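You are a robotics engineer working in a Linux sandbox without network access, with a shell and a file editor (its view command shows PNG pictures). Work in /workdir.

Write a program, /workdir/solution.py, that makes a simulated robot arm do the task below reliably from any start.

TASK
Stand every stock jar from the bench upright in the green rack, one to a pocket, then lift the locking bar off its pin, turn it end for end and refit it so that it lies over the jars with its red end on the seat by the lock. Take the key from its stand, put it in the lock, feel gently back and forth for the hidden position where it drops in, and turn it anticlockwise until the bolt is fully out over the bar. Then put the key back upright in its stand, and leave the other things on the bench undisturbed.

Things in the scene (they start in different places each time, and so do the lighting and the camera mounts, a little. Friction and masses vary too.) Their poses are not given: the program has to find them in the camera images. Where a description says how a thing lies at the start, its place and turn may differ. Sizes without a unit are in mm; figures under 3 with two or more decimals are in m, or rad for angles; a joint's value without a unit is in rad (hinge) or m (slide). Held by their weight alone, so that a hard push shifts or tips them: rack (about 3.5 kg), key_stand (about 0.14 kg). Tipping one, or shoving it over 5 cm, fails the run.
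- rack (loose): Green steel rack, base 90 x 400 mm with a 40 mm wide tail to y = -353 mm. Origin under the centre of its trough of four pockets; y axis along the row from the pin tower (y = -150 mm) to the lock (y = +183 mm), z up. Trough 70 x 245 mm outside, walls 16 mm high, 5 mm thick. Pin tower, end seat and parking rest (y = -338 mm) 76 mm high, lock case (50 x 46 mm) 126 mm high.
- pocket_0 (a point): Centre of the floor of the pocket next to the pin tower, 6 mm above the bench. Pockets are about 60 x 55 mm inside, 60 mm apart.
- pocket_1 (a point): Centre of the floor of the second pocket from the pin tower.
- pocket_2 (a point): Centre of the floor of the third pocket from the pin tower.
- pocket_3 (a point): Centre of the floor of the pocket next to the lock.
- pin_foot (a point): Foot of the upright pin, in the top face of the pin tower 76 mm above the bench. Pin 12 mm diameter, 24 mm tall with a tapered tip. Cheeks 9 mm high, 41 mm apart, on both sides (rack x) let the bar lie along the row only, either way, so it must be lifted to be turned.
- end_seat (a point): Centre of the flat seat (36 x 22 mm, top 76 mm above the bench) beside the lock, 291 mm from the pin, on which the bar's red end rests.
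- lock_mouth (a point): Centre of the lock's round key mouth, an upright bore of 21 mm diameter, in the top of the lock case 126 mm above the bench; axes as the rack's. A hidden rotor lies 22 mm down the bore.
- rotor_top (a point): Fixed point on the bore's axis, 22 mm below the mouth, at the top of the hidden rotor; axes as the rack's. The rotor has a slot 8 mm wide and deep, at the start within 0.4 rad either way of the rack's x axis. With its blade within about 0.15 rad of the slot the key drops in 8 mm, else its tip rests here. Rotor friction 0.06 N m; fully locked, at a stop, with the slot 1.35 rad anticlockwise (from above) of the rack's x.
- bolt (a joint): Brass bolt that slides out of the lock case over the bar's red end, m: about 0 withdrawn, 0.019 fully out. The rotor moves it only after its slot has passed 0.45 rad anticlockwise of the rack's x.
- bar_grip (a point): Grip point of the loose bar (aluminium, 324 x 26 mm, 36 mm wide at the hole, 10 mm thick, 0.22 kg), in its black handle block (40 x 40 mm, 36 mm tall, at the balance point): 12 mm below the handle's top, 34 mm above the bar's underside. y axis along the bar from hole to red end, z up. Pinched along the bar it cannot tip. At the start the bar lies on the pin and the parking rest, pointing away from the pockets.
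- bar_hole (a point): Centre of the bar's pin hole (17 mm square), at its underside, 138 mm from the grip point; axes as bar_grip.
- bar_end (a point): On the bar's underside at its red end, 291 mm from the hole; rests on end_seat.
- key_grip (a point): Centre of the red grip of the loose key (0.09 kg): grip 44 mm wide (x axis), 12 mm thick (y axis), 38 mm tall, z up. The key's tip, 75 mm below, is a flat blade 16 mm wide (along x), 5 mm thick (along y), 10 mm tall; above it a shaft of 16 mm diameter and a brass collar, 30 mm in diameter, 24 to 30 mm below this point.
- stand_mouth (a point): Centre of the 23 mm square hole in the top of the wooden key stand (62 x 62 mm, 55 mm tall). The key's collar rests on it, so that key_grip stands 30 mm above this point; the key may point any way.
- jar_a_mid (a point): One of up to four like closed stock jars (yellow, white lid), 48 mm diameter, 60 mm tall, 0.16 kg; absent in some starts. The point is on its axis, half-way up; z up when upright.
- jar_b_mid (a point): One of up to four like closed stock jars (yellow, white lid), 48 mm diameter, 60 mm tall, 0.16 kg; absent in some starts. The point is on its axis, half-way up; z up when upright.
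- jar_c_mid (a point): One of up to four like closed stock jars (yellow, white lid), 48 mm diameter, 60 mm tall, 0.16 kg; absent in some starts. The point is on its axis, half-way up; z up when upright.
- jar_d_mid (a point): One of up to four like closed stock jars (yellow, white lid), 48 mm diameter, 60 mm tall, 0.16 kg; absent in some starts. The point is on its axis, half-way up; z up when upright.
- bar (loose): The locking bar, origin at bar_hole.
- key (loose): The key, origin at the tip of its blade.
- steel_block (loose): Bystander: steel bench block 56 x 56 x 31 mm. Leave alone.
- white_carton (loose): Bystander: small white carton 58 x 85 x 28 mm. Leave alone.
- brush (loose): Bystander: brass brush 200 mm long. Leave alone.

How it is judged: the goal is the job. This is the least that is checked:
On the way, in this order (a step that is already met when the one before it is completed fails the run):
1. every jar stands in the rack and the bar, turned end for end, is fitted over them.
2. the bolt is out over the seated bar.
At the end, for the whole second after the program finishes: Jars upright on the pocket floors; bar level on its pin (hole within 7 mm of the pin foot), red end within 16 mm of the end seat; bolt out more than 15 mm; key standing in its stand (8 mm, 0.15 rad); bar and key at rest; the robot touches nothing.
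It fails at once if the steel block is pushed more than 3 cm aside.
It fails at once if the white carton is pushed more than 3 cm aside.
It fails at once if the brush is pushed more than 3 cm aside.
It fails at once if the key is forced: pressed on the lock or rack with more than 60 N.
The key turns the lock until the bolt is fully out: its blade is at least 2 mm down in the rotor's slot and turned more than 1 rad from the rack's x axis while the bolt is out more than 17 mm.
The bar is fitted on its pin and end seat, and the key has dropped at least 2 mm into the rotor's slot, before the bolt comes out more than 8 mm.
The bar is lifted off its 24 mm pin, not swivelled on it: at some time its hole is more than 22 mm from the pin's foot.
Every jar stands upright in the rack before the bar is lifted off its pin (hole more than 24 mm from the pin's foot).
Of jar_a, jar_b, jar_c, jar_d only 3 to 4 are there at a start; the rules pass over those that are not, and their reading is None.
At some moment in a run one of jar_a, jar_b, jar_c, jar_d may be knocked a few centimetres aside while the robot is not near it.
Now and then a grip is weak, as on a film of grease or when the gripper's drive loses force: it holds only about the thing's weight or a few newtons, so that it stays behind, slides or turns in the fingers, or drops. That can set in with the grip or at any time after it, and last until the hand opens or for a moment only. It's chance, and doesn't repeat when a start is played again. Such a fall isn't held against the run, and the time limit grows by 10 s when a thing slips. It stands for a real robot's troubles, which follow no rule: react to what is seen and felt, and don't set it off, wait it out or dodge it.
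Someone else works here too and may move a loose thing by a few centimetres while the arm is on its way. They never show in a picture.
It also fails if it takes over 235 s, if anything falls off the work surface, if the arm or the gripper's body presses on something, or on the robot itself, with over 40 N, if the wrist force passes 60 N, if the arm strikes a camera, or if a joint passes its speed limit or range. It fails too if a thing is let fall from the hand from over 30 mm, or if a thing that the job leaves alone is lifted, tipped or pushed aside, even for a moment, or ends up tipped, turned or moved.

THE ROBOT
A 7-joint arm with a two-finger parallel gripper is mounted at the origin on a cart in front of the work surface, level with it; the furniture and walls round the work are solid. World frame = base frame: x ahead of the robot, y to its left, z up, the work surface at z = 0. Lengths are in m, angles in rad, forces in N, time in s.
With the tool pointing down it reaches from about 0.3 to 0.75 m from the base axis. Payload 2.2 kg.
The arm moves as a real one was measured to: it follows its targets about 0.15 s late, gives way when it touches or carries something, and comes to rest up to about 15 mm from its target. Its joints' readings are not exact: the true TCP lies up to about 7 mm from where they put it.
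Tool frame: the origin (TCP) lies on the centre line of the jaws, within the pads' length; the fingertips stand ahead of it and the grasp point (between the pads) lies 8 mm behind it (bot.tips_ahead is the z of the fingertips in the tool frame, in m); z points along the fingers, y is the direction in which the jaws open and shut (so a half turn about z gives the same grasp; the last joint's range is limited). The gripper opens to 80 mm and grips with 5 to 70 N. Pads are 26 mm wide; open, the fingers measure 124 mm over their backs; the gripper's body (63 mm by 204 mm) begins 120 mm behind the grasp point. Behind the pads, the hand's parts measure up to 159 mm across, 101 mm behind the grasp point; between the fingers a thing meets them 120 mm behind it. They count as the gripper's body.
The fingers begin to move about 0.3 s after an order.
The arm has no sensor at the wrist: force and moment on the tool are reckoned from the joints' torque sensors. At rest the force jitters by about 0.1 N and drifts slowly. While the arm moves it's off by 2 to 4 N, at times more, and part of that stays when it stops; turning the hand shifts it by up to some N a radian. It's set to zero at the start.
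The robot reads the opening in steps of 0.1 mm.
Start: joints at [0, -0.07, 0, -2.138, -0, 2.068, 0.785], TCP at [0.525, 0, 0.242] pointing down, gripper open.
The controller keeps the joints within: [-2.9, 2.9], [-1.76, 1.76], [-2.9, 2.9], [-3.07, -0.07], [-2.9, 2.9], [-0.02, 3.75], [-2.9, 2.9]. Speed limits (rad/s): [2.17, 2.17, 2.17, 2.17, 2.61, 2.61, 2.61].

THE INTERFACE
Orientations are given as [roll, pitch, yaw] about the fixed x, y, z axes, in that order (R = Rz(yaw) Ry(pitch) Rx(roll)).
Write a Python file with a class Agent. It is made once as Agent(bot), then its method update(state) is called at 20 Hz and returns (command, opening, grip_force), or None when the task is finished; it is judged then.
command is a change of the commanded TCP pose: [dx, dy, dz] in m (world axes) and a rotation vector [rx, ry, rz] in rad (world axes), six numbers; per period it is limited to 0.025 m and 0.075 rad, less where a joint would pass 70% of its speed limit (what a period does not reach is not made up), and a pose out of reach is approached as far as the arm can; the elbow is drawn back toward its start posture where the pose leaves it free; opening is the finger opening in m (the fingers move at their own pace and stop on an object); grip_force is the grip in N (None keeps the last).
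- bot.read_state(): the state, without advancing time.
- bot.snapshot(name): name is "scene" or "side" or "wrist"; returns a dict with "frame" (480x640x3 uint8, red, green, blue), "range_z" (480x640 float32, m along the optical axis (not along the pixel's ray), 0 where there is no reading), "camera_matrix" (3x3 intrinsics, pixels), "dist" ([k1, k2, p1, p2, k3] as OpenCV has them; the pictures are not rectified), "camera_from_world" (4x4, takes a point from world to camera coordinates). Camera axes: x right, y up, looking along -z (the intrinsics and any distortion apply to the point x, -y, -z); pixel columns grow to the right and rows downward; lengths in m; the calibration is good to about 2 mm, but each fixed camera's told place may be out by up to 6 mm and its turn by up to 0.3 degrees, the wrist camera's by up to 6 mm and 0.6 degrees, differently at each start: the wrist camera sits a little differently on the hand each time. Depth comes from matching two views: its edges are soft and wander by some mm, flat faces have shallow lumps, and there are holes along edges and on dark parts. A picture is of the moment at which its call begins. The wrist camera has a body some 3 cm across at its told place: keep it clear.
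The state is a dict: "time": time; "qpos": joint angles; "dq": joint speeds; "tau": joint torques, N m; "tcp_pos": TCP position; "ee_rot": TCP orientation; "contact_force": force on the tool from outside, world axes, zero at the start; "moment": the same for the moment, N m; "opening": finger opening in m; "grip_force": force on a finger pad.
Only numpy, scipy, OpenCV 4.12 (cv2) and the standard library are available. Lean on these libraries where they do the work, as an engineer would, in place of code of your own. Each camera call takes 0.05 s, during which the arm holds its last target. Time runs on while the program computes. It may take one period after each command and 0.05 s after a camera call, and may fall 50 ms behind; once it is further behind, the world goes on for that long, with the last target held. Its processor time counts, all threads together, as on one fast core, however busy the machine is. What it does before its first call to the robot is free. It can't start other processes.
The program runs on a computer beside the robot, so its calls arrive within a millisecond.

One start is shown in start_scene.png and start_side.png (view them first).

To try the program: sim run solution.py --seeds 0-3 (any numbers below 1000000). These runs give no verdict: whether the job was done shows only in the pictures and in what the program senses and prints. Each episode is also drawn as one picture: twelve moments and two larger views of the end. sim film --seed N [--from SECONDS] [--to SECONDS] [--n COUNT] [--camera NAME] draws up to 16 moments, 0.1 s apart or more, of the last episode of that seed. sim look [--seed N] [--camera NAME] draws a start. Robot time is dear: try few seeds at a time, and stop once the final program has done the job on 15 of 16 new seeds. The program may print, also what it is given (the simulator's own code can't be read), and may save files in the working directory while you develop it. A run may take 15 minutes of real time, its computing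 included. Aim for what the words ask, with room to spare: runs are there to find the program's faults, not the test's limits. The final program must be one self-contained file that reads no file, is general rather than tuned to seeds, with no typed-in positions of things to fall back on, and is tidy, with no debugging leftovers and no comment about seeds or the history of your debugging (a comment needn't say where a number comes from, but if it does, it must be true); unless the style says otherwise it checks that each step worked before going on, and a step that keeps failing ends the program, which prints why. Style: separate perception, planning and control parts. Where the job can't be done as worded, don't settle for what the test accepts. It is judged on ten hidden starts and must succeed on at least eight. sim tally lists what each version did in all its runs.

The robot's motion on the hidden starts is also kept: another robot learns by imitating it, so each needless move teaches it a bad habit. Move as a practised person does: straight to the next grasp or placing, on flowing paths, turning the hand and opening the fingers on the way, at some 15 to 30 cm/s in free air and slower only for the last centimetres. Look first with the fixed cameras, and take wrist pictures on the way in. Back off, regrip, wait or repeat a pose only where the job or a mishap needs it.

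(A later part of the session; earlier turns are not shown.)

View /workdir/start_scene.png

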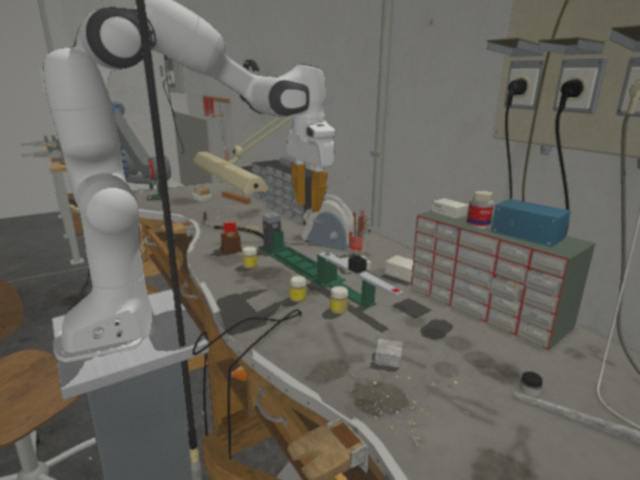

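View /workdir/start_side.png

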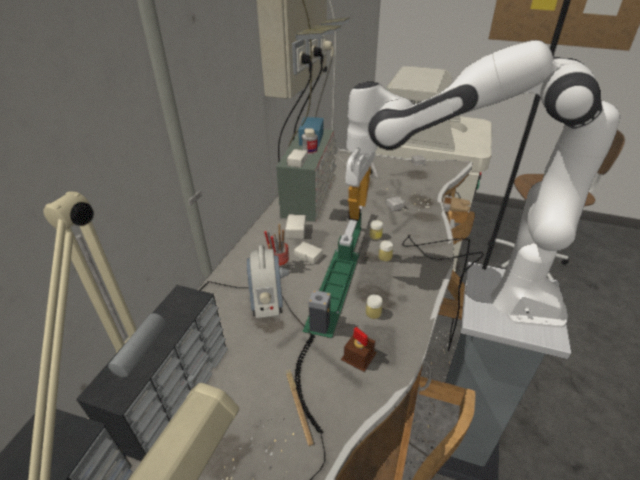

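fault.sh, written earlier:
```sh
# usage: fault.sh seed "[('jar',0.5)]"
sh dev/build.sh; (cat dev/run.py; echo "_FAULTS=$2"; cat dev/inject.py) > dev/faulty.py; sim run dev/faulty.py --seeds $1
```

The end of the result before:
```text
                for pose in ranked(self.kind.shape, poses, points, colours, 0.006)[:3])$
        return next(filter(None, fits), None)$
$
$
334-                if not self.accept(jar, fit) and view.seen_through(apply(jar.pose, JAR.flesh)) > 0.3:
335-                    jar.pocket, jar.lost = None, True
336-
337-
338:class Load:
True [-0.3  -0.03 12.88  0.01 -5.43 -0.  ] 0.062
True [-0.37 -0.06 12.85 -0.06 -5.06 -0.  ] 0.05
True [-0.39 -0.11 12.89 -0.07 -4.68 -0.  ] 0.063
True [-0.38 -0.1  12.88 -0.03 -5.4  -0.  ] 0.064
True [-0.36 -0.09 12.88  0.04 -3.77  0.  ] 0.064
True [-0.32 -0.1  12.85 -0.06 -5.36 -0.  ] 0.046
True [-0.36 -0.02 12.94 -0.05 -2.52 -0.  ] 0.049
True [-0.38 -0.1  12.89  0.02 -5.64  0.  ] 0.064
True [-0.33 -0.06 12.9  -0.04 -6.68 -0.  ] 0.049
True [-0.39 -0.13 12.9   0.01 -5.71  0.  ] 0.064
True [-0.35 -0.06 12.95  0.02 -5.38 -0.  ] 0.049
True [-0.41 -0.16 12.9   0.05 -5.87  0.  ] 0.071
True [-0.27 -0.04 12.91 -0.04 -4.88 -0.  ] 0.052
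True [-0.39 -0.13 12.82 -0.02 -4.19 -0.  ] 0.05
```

```bash
cd /workdir && cat > /tmp/e4.py <<'E'
import sys; sys.path.append('dev')
from ed import sub
sub('5_job','''        if (yield from self.hand.lower(depth, speed, limit)) > allowed:
            self.catches += 1
''','''        load, held = self.hand.load, self.hand.load.held
        short = yield from self.hand.lower(depth, speed, limit)
        if short > allowed:         # unless it has only slid down between the fingers
            load.measure((yield from self.hand.look()))
            short -= load.held[2, 3] - held[2, 3]
        if short > allowed:
            self.catches += 1
''')
sub('5_job','''            if hand.load:           # the lock holds the key, so it can be gripped afresh''','''            if hand.load and self.key_depth() > ROTOR_DEPTH - 0.004:    # the lock holds it: grip it afresh''')
E
python3 /tmp/e4.py; sed -i 's/s.w=load.width+.004/s.w=load.width+.012/' dev/inject.py;  sh dev/fault.sh 9 "[('jar',0.3),('bar',1.0),('key',0.8)]"
```

```text
seed 9: ran (18.78 s, 1.08 s of it while the program computed)
  peaks (forces smoothed over 0.04 s; joint_speed as a share of its limit): {'wrist_N': 5.02, 'joint_speed': 0.71}; upsets: ['jar_a was moved 22 mm at 7.3 s']
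  printed:
    inject 2.91 jar [ 0.451  0.2    0.051 -0.    -0.004  1.676]
    3.8 s, racking jar 1: the jar slipped out of the fingers
    8.0 s, racking jar 1: the wrist camera does not show what the hand is going for
    9.5 s, racking jar 1: the wrist camera does not show what the hand is going for
    11.1 s, racking jar 1: the wrist camera does not show what the hand is going for
    12.7 s, racking jar 1: the wrist camera does not show what the hand is going for
    14.3 s, racking jar 1: the wrist camera does not show what the hand is going for
    15.8 s, racking jar 1: the wrist camera does not show what the hand is going for
    17.4 s, racking jar 1: the wrist camera does not show what the hand is going for
    17.4 s: giving up: racking jar 1 failed 8 times; the last time: the wrist camera does not show what the hand is going for
    /workdir/data/run_91363.pkl
seed 9 drawn, picture: /workdir/pics/film_22_9.png
1 run
```

```bash
cd /workdir && python3 dev/pl.py last 2 10; python3 dev/shots.py last 3.5 11.2 | cut -c1-170
```

View /workdir/pics/b.png

View /workdir/pics/film_22_9.png

```text
2.01 take/wait | 2.56 travel/wait | 2.71 travel/look | 2.76 travel/wait | 3.26 travel/look | 3.41 travel/wait_for_path/wait | 3.76 wait | 4.76 look_for/look | 4.91 travel/wait | 6.67 travel/look | 6.72 travel/wait | 7.07 travel/look | 7.12 travel/wait_for_path/wait | 7.87 travel/look | 7.92 wait | 8.22 look_for/look | 8.37 travel/wait | 8.73 travel/look | 8.78 travel/wait_for_path/wait | 9.43 travel/look | 9.48 wait | 9.78 look_for/look | 9.93 travel/wait | t 4.91 wrist
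    JAR BAD [449.22  78.82  36.42] d [ 0.45  7.4   6.42 -0.32 -0.38 -0.71] sup 0.69 stray 0.06 hol 0.48 [0.39 0.44]
    JAR BAD [448.96  79.39  36.29] d [  6.19   1.98   6.29  -0.52  -0.6  -23.56] sup 0.67 stray 0.07 hol 0.48 [0.38 0.45]
    JAR good [440.43  77.43  24.48] d [  1.72  -3.29  -3.51 -57.04  61.23  61.61] sup 1.00 stray 0.00 hol 0.00 [0.22 0.21]
    JAR good [440.57  77.48  24.44] d [ 0.14  0.06 -0.04 -4.66  3.75 -2.33] sup 1.00 stray 0.00 hol 0.00 [0.23 0.23]
    JAR good [440.44  77.45  24.46] d [   1.08    0.14   -5.53  -39.71 -148.83 -279.01] sup 1.00 stray 0.00 hol 0.00 [0.2  0.21]
    JAR good [440.61  77.48  24.44] d [ 0.17  0.03 -0.02  3.49  4.95 -5.27] sup 1.00 stray 0.00 hol 0.00 [0.23 0.23]
    JAR good [440.45  77.36  24.5 ] d [   1.27   -5.44   -6.74   80.86 -270.85  269.25] sup 1.00 stray 0.00 hol 0.00 [0.23 0.22]
    JAR good [440.59  77.48  24.44] d [ 0.14  0.12 -0.07 -0.81  4.61 -2.98] sup 1.00 stray 0.00 hol 0.00 [0.23 0.23]
    JAR BAD [443.34  80.73  32.89] d [  2.19  -3.46  -1.6   52.09 229.36 114.22] sup 0.49 stray 0.27 hol 0.48 [0.28 0.38]
    JAR BAD [444.61  80.92  34.12] d [  1.26   0.19   1.23  -0.21 138.99 -35.98] sup 0.52 stray 0.22 hol 0.53 [0.35 0.43]
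    JAR BAD [446.39  81.56  34.05] d [  1.4   -1.96  -3.68   4.41  73.   -88.7 ] sup 0.66 stray 0.14 hol 0.46 [0.28 0.26]
    JAR BAD [446.51  81.4   34.5 ] d [  0.12  -0.17   0.44  22.43  36.71 -21.25] sup 0.67 stray 0.11 hol 0.48 [0.33 0.35]
    JAR BAD [445.25  81.57  34.05] d [   3.03    0.31   -2.44 -252.17  193.24  -45.57] sup 0.55 stray 0.21 hol 0.51 [0.27 0.33]
    JAR BAD [446.49  81.13  34.21] d [  1.24  -0.44   0.16  21.28 150.03 -44.99] sup 0.65 stray 0.16 hol 0.47 [0.31 0.38]
t 6.72 wrist
    JAR BAD [440.41  76.81  23.89] d [ -0.16  -0.67  -0.55   0.03  16.68 -29.26] sup 0.60 stray 0.17 hol 0.00 [0.61 0.27]
    JAR BAD [440.9   75.31  23.84] d [ -5.67   3.83  -0.6    7.35   8.92 -20.65] sup 0.47 stray 0.15 hol 0.00 [0.88 0.31]
t 7.12 wrist
    JAR BAD [440.56  77.2   24.13] d [ -0.01  -0.28  -0.32 -20.71  21.91  -2.22] sup 0.68 stray 0.14 hol 0.00 [0.47 0.22]
    JAR BAD [440.56  77.23  24.12] d [ -6.01   5.75  -0.32 -21.87  24.19  -0.57] sup 0.55 stray 0.16 hol 0.00 [0.49 0.25]
t 7.92 wrist
    JAR BAD [440.19  77.44  24.33] d [ -0.38  -0.04  -0.11 -13.28   9.49   8.66] sup 0.68 stray 0.17 hol 0.00 [0.41 0.23]
    JAR BAD [440.27  77.37  24.33] d [ 5.7   5.89 -0.11 -9.23  8.69 10.16] sup 0.53 stray 0.17 hol 0.00 [0.44 0.25]
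t 8.37 wrist
    JAR BAD [447.73  72.98  37.26] d [-1.41  0.5   7.26  1.09  0.08 58.66] sup 0.67 stray 0.05 hol 0.63 [0.63 0.54]
    JAR BAD [449.72  72.64  37.21] d [18.58  6.16  7.21  0.99  0.21 -3.93] sup 0.65 stray 0.07 hol 0.61 [0.88 0.52]
    JAR BAD [445.5   73.08  36.23] d [ -0.01   5.81  -3.78 222.98 268.04 100.86] sup 0.56 stray 0.21 hol 0.59 [0.53 0.3 ]
    JAR BAD [445.89  74.83  36.09] d [  0.39   1.74  -0.14 -14.69  -2.71 186.15] sup 0.59 stray 0.17 hol 0.64 [0.65 0.38]
    JAR BAD [445.19  70.82  29.66] d [   0.03    7.66   -9.11  146.33 -140.68   76.11] sup 0.56 stray 0.22 hol 0.47 [0.37 0.42]
    JAR BAD [445.31  70.35  29.43] d [  0.13  -0.48  -0.23  14.53 -57.43  12.27] sup 0.57 stray 0.21 hol 0.47 [0.57 0.43]
    JAR BAD [445.08  70.42  29.16] d [  2.03   4.89  -7.61 181.58  28.36 335.96] sup 0.57 stray 0.21 hol 0.46 [0.41 0.34]
    JAR BAD [444.72  70.09  28.84] d [ -0.36  -0.33  -0.32  45.94 -16.35 -32.49] sup 0.56 stray 0.17 hol 0.49 [0.54 0.45]
    JAR BAD [446.23  75.31  36.31] d [ -2.04   5.76  -4.96 283.07 128.83 674.25] sup 0.65 stray 0.07 hol 0.60 [0.43 0.44]
    JAR BAD [444.88  75.39  36.35] d [ -1.35   0.08   0.04  17.12 197.51 -53.71] sup 0.73 stray 0.02 hol 0.62 [0.56 0.65]
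    JAR good [440.48  77.47  24.37] d [ -2.46   7.45  -5.15 -21.73 298.15 396.73] sup 0.79 stray 0.05 hol 0.00 [0.37 0.21]
    JAR good [440.58  77.75  24.41] d [ 0.1   0.28  0.04 55.46  7.85 19.04] sup 0.79 stray 0.05 hol 0.00 [0.43 0.21]
    JAR BAD [446.71  75.76  36.64] d [  -2.64    9.72   -5.37  225.29  149.95 -250.53] sup 0.70 stray 0.02 hol 0.61 [0.48 0.38]
    JAR BAD [447.05  75.55  37.14] d [  0.34  -0.21   0.49 -63.95 151.81  37.65] sup 0.71 stray 0.02 hol 0.62 [0.56 0.48]
t 8.78 wrist
    JAR BAD [439.97  77.48  24.32] d [ -0.61  -0.27  -0.09  50.98  -1.41 -10.88] sup 0.65 stray 0.17 hol 0.00 [0.42 0.22]
    JAR BAD [439.83  77.47  24.25] d [  5.25   5.72  -0.17  44.07 -12.01  -6.16] sup 0.51 stray 0.18 hol 0.00 [0.45 0.26]
t 9.48 wrist
    JAR BAD [440.07  77.55  24.18] d [ -0.51  -0.2   -0.23  15.23  -6.12 -10.14] sup 0.63 stray 0.18 hol 0.00 [0.47 0.23]
    JAR BAD [440.15  77.52  24.19] d [  5.57   5.77  -0.23 -12.24  -4.55  -6.95] sup 0.50 stray 0.20 hol 0.00 [0.46 0.26]
t 9.93 wrist
    JAR BAD [447.72  73.2   37.29] d [-1.4   1.17  7.29  1.07  0.18 17.33] sup 0.67 stray 0.05 hol 0.64 [0.58 0.53]
    JAR BAD [450.19  72.88  37.29] d [ 7.07  6.86  7.29  1.03  0.22 13.7 ] sup 0.65 stray 0.06 hol 0.61 [0.89 0.55]
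    JAR BAD [445.66  72.06  35.46] d [ -0.21   4.49  -4.55  83.4  258.11 269.65] sup 0.58 stray 0.22 hol 0.60 [0.55 0.28]
    JAR BAD [445.5   72.94  35.4 ] d [ -0.16   0.88  -0.06 -32.48  10.83 142.  ] sup 0.60 stray 0.18 hol 0.61 [0.69 0.49]
    JAR BAD [445.73  71.1   30.61] d [   0.21    7.64   -8.14  -91.33 -101.18  263.85] sup 0.53 stray 0.24 hol 0.49 [0.48 0.35]
    JAR BAD [445.96  73.18  30.62] d [  0.23   2.08   0.    -7.51 -40.69 -16.99] sup 0.54 stray 0.25 hol 0.51 [0.57 0.57]
    JAR BAD [445.87  71.13  29.58] d [  2.46   5.3   -7.17 107.06  44.06 345.5 ] sup 0.56 stray 0.22 hol 0.46 [0.41 0.37]
    JAR BAD [446.07  70.81  29.66] d [  0.19  -0.32   0.08 -18.78   0.78  11.54] sup 0.54 stray 0.21 hol 0.46 [0.53 0.46]
    JAR BAD [446.96  75.64  36.56] d [ -1.68   5.8   -4.69 363.31 303.02 409.15] sup 0.70 stray 0.04 hol 0.57 [0.41 0.48]
    JAR BAD [447.8   75.81  36.93] d [  0.84   0.17   0.37  -2.26  84.46 122.42] sup 0.72 stray 0.03 hol 0.58 [0.61 0.48]
    JAR good [440.24  77.47  24.22] d [ -3.07   7.16  -5.28 -35.63 288.16 402.21] sup 0.80 stray 0.06 hol 0.00 [0.4  0.19]
    JAR good [440.24  77.56  24.22] d [-0.    0.09 -0.01 17.53 12.78  2.06] sup 0.80 stray 0.08 hol 0.00 [0.44 0.21]
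    JAR BAD [443.77  77.29  29.42] d [ -1.91   3.67  -6.58 382.64 265.82 174.  ] sup 0.49 stray 0.31 hol 0.37 [0.42 0.32]
    JAR BAD [444.19  77.31  29.37] d [  0.41   0.02  -0.05 -40.14   3.62 -12.52] sup 0.53 stray 0.30 hol 0.34 [0.58 0.37]
t 10.38 wrist
    JAR BAD [439.99  77.83  24.31] d [-0.24  0.27  0.09  9.43  2.58 -4.27] sup 0.68 stray 0.17 hol 0.00 [0.44 0.22]
    JAR BAD [439.97  77.78  24.21] d [ 5.73  6.22 -0.01 15.99 -1.18  0.38] sup 0.51 stray 0.17 hol 0.00 [0.47 0.26]
t 11.07 wrist
    JAR BAD [440.25  77.83  24.34] d [ 0.01  0.26  0.12 31.38  4.46 10.01] sup 0.66 stray 0.18 hol 0.00 [0.47 0.23]
    JAR BAD [440.25  77.94  24.35] d [ 6.02  6.38  0.13 -4.73 -5.56 17.19] sup 0.51 stray 0.20 hol 0.00 [0.47 0.26]
```

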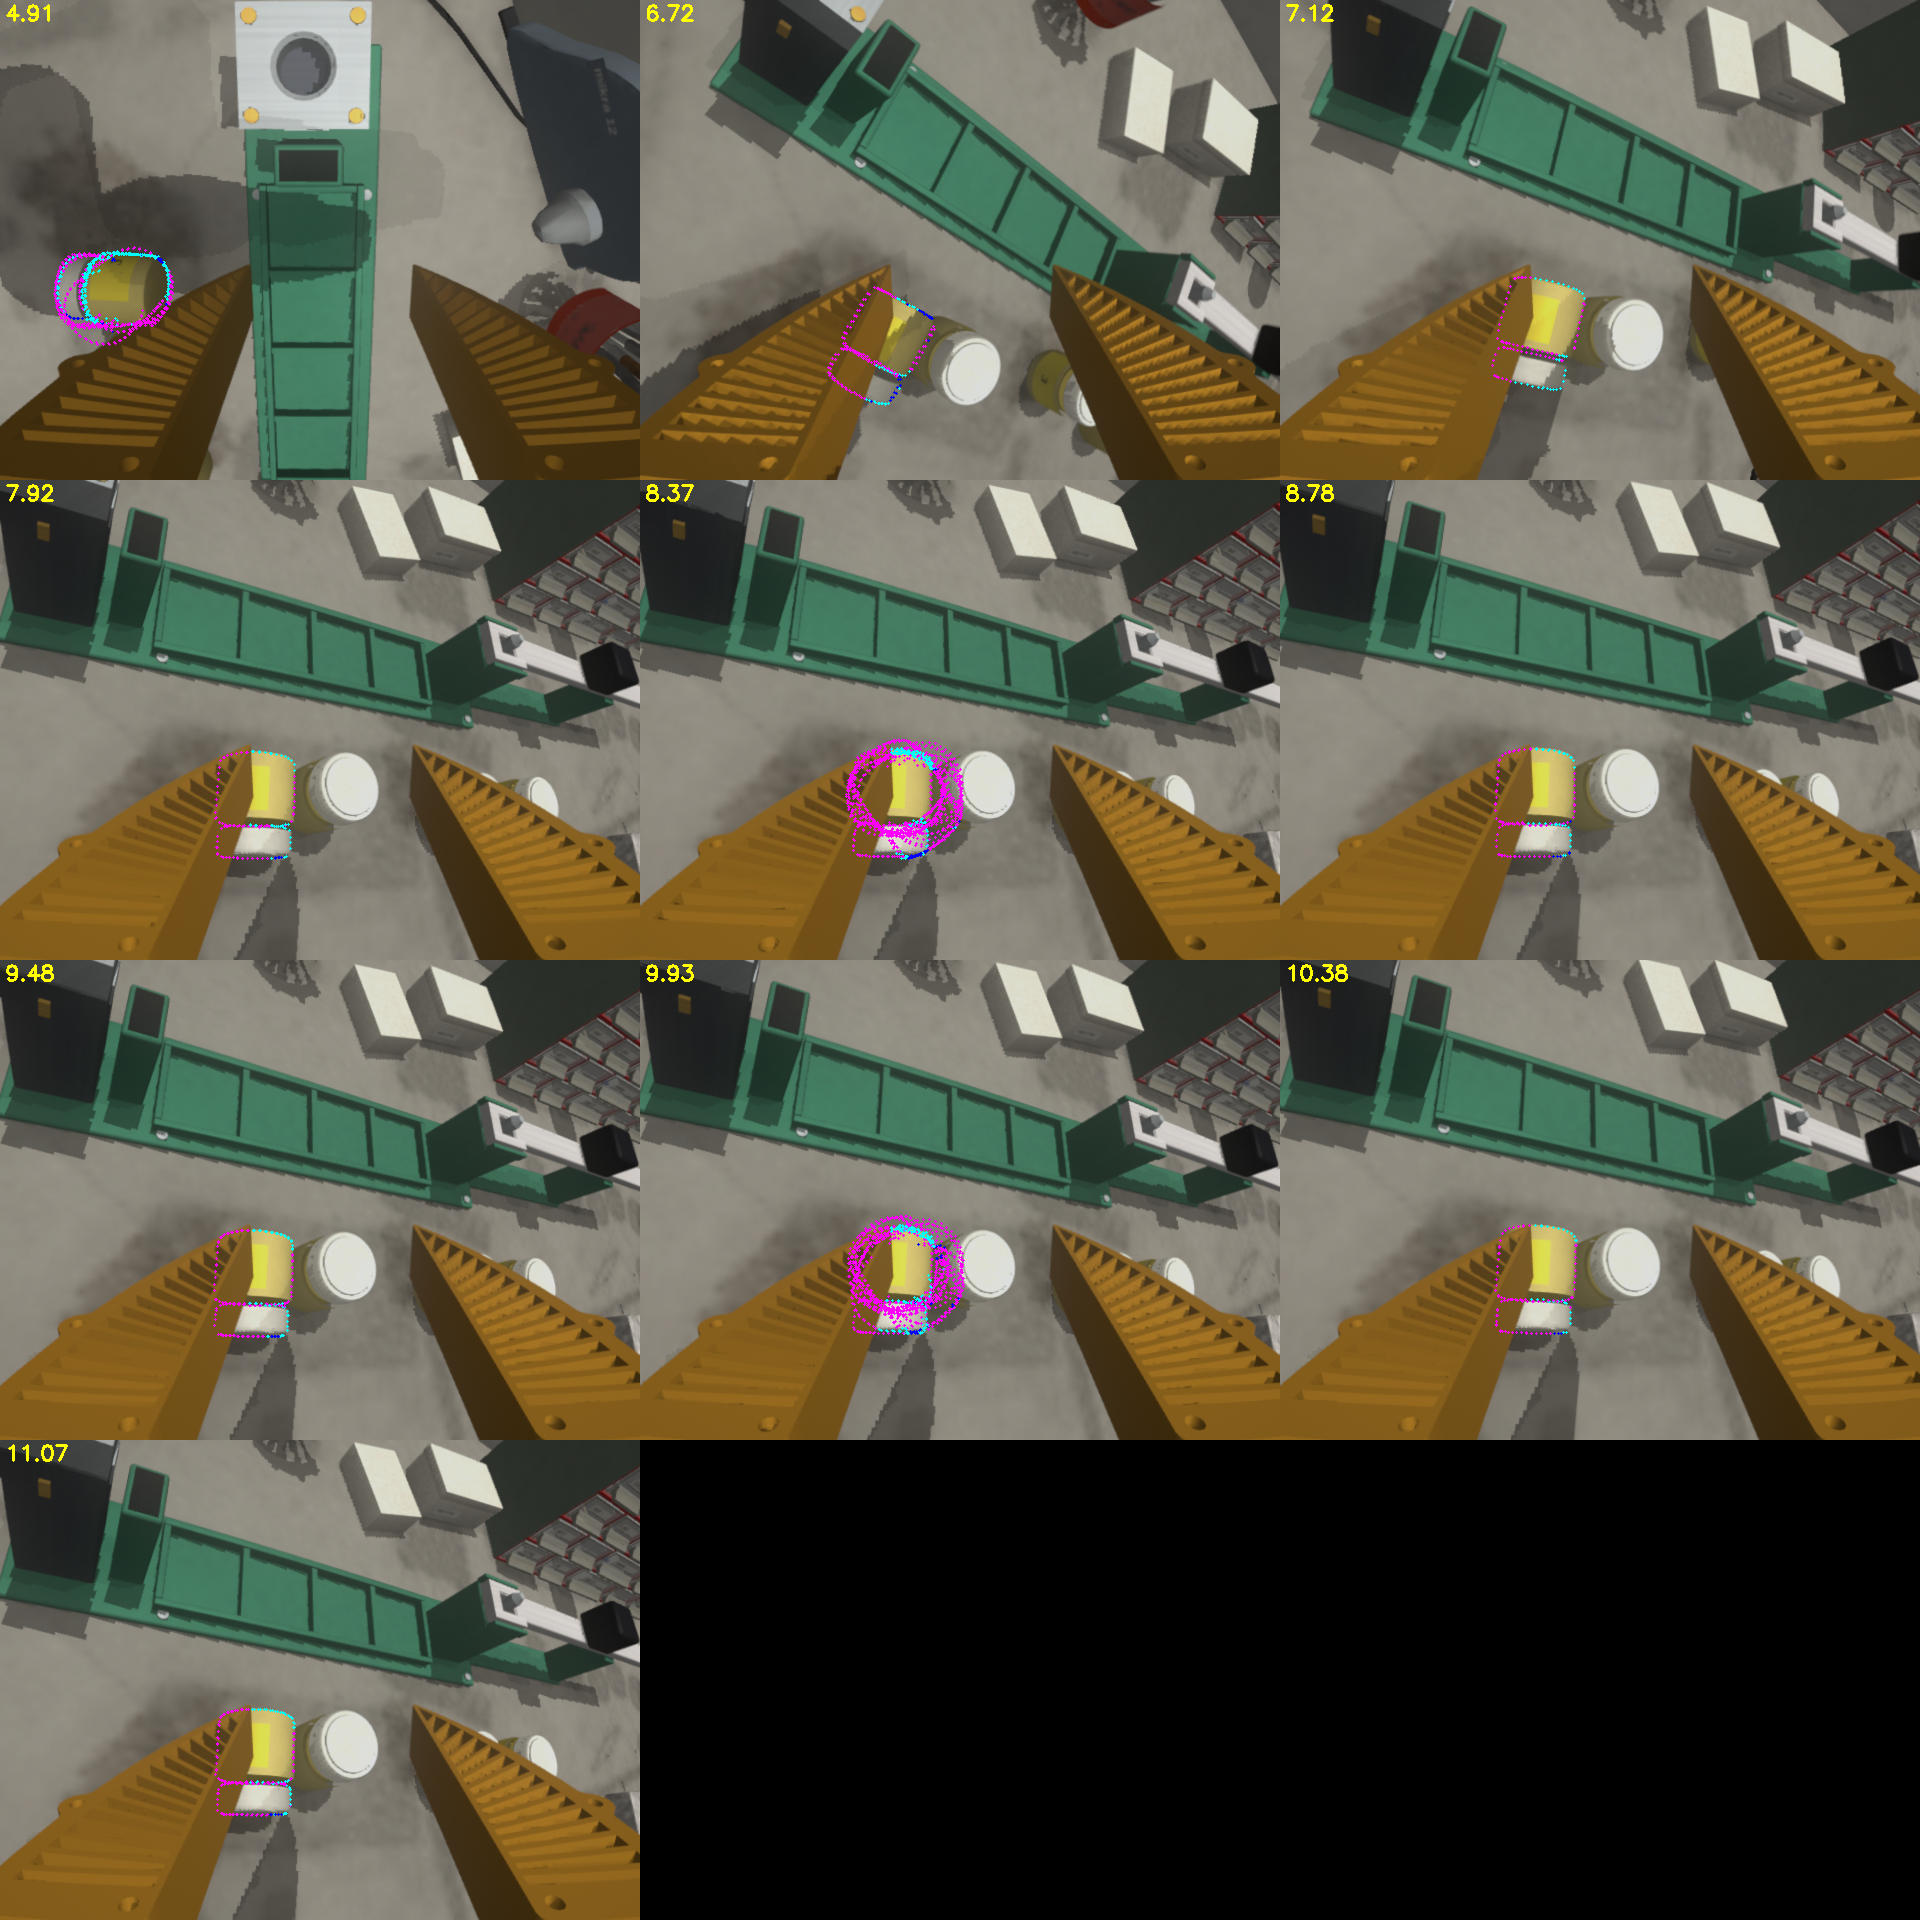

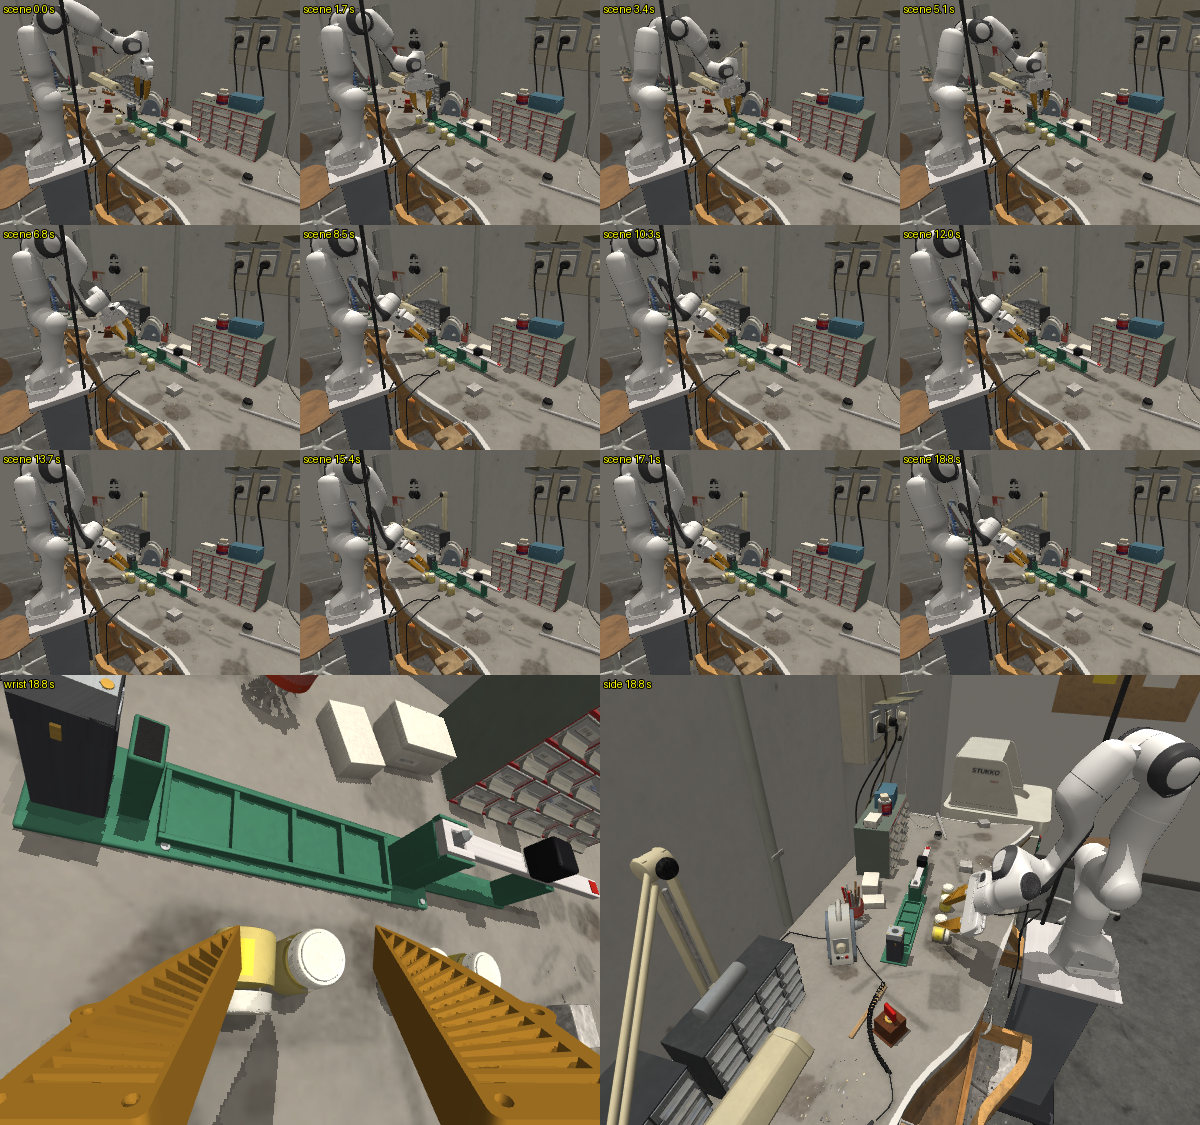

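```bash
cd /workdir && cat > /tmp/e5.py <<'E'
import sys; sys.path.append('dev')
from ed import sub
sub('2a_view','''    def without(self, things):''','''    def without(self, things, margin=0.003):''')
sub('2a_view','''(local > shape.low - 0.004) & (local < shape.high + 0.004)''','''(local > shape.low - margin) & (local < shape.high + margin)''')
sub('2a_view','''shape.distance(local[close])[0] < 0.003''','''shape.distance(local[close])[0] < margin''')
sub('2b_find','''        self.in_hand = self.lost = False
''','''        self.in_hand = self.lost = False
        self.measured = False       # whether the pose is from a wrist picture
''')
sub('2b_find','''                loose[matches[index]].pose = upright([*place, JAR_HALF])
''','''                loose[matches[index]].pose, loose[matches[index]].measured = upright([*place, JAR_HALF]), False
''')
sub('2b_find','''            elif apart[index, matches[index]] > 0.012 or loose[matches[index]].lost:
                loose[matches[index]].pose, loose[matches[index]].measured = upright([*place, JAR_HALF]), False
''','''                continue
            jar = loose[matches[index]]
            if jar.lost or apart[index, matches[index]] > (0.02 if jar.measured else 0.01):
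                jar.pose, jar.measured = upright([*place, JAR_HALF]), False
''')
sub('2b_find','''        standing = lean_of(thing.pose) < 0.05
        fit = track(view, thing.kind.shape, thing.pose, STANDING if standing else ANYHOW)
        if fit is None and standing and thing is self.key:
            fit = find_upright_key(view, thing.pose[:3, 3])
        return self.accept(thing, fit)
''','''        shape, standing = thing.kind.shape, lean_of(thing.pose) < 0.05
        view = view.without(self.jars_about(thing), 0.008)
        fit = track(view, shape, thing.pose, STANDING if standing else ANYHOW)
        if fit is None and standing and thing is self.key:
            fit = find_upright_key(view, thing.pose[:3, 3])
        return self.accept(thing, fit) or thing.measured and view.seen_through(apply(thing.pose, shape.flesh)) < 0.05

    def jars_about(self, thing):
        """The other loose jars close to a thing, which could be taken for part of it."""
        return [(JAR, jar.pose) for jar in self.loose_jars
                if jar is not thing and not jar.lost and norm((jar.pose - thing.pose)[:3, 3]) < 0.1]
''')
sub('2b_find','''        view = view.without(self.bodies(without=thing))
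''','''        view = view.without(self.bodies(without=thing)).without(self.jars_about(thing), 0.008)
''')
sub('2b_find','''thing.pose, thing.lost, thing.pocket = fit.pose, False, None''','''thing.pose, thing.measured, thing.lost, thing.pocket = fit.pose, True, False, None''')
sub('3b_plan','''        level = np.cross(UP, rotation[:, 2]) if lean_of(thing.pose) > 0.5 else turn(UP * yaw)[:, 1]
        first = unit(rotation.T @ level * [1, 1, 0])
        pinches = [(turn(UP * step * np.pi / 12) @ first, 1) for step in range(24)]
''','''        level, ways = (np.cross(UP, rotation[:, 2]), 2) if lean_of(thing.pose) > 0.5 else (turn(UP * yaw)[:, 1], 24)
        first = unit(rotation.T @ level * [1, 1, 0])
        pinches = [(turn(UP * way * 2 * np.pi / ways) @ first, 1) for way in range(ways)]
''')
sub('5_job','''        order = jar_order(self.scene)
        jar = min(order, key=lambda jar: (not jar.lost, lean_of(jar.pose) < 0.06))
        self.pocket = order[jar]
''','''        jar, self.pocket = next_jar(self.scene)
''')
s=open('parts/3b_plan.py').read()
a=s.index("def jar_order")
sub('3b_plan',s[a:],'''def next_jar(scene):
    """The jar to take next and its pocket: short carries, working from the lock toward the bar."""
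    jars = scene.loose_jars
    pockets = sorted(set(range(len(POCKETS))) - {jar.pocket for jar in scene.jars})
    places = apply(inverse(scene.rack), [jar.pose[:3, 3] for jar in jars])

    def rank(pair):
        """A lost jar first, then one that is in the rack's way; a fallen one last, when there is room."""
        jar, (across, along, _) = jars[pair[0]], places[pair[0]]
        return not jar.lost, abs(across) > 0.065, lean_of(jar.pose) > 0.5, -along

    index, chosen = min(zip(*linear_sum_assignment((places[:, 1:2] - POCKETS[pockets, 1]) ** 2)), key=rank)
    return jars[index], pockets[chosen]


''')
E
python3 /tmp/e5.py;  sh dev/fault.sh 9 "[('jar',0.3),('bar',1.0),('key',0.8)]"
```

```text
seed 9: ran (70.28 s, 1.48 s of it while the program computed)
  peaks (forces smoothed over 0.04 s; joint_speed as a share of its limit): {'wrist_N': 8.69, 'joint_speed': 0.73}; upsets: ['jar_a was moved 22 mm at 9.1 s', 'jar_d knocked at 34.4 s']
  printed:
    inject 2.85 jar [ 0.45   0.202  0.043 -0.    -0.003  1.675]
    3.7 s, racking jar 1: the jar slipped out of the fingers
    inject 24.8 bar [ 0.587 -0.208  0.179  0.003 -0.002  0.563]
    25.6 s, turning the bar: the bar slipped out of the fingers
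    inject 36.81 key [ 4.87e-01  4.73e-01  1.86e-01  2.00e-03 -5.00e-03  2.47e+00]
    37.7 s, locking: the key slipped out of the fingers
    46.5 s, locking: the key does not stand in its stand
    52.0 s, locking: the wrist camera does not show what the hand is going for
    56.6 s, locking: no firm grip on the key (0 mm, 0 N)
    60.3 s, locking: no firm grip on the key (0 mm, 0 N)
    63.8 s, locking: no firm grip on the key (0 mm, 0 N)
    66.3 s, locking: no firm grip on the key (2 mm, 0 N)
    68.8 s, locking: no firm grip on the key (2 mm, 0 N)
    68.8 s: giving up: locking failed 8 times; the last time: no firm grip on the key (2 mm, 0 N)
    /workdir/data/run_91363.pkl
seed 9 drawn, picture: /workdir/pics/film_23_9.png
1 run
```

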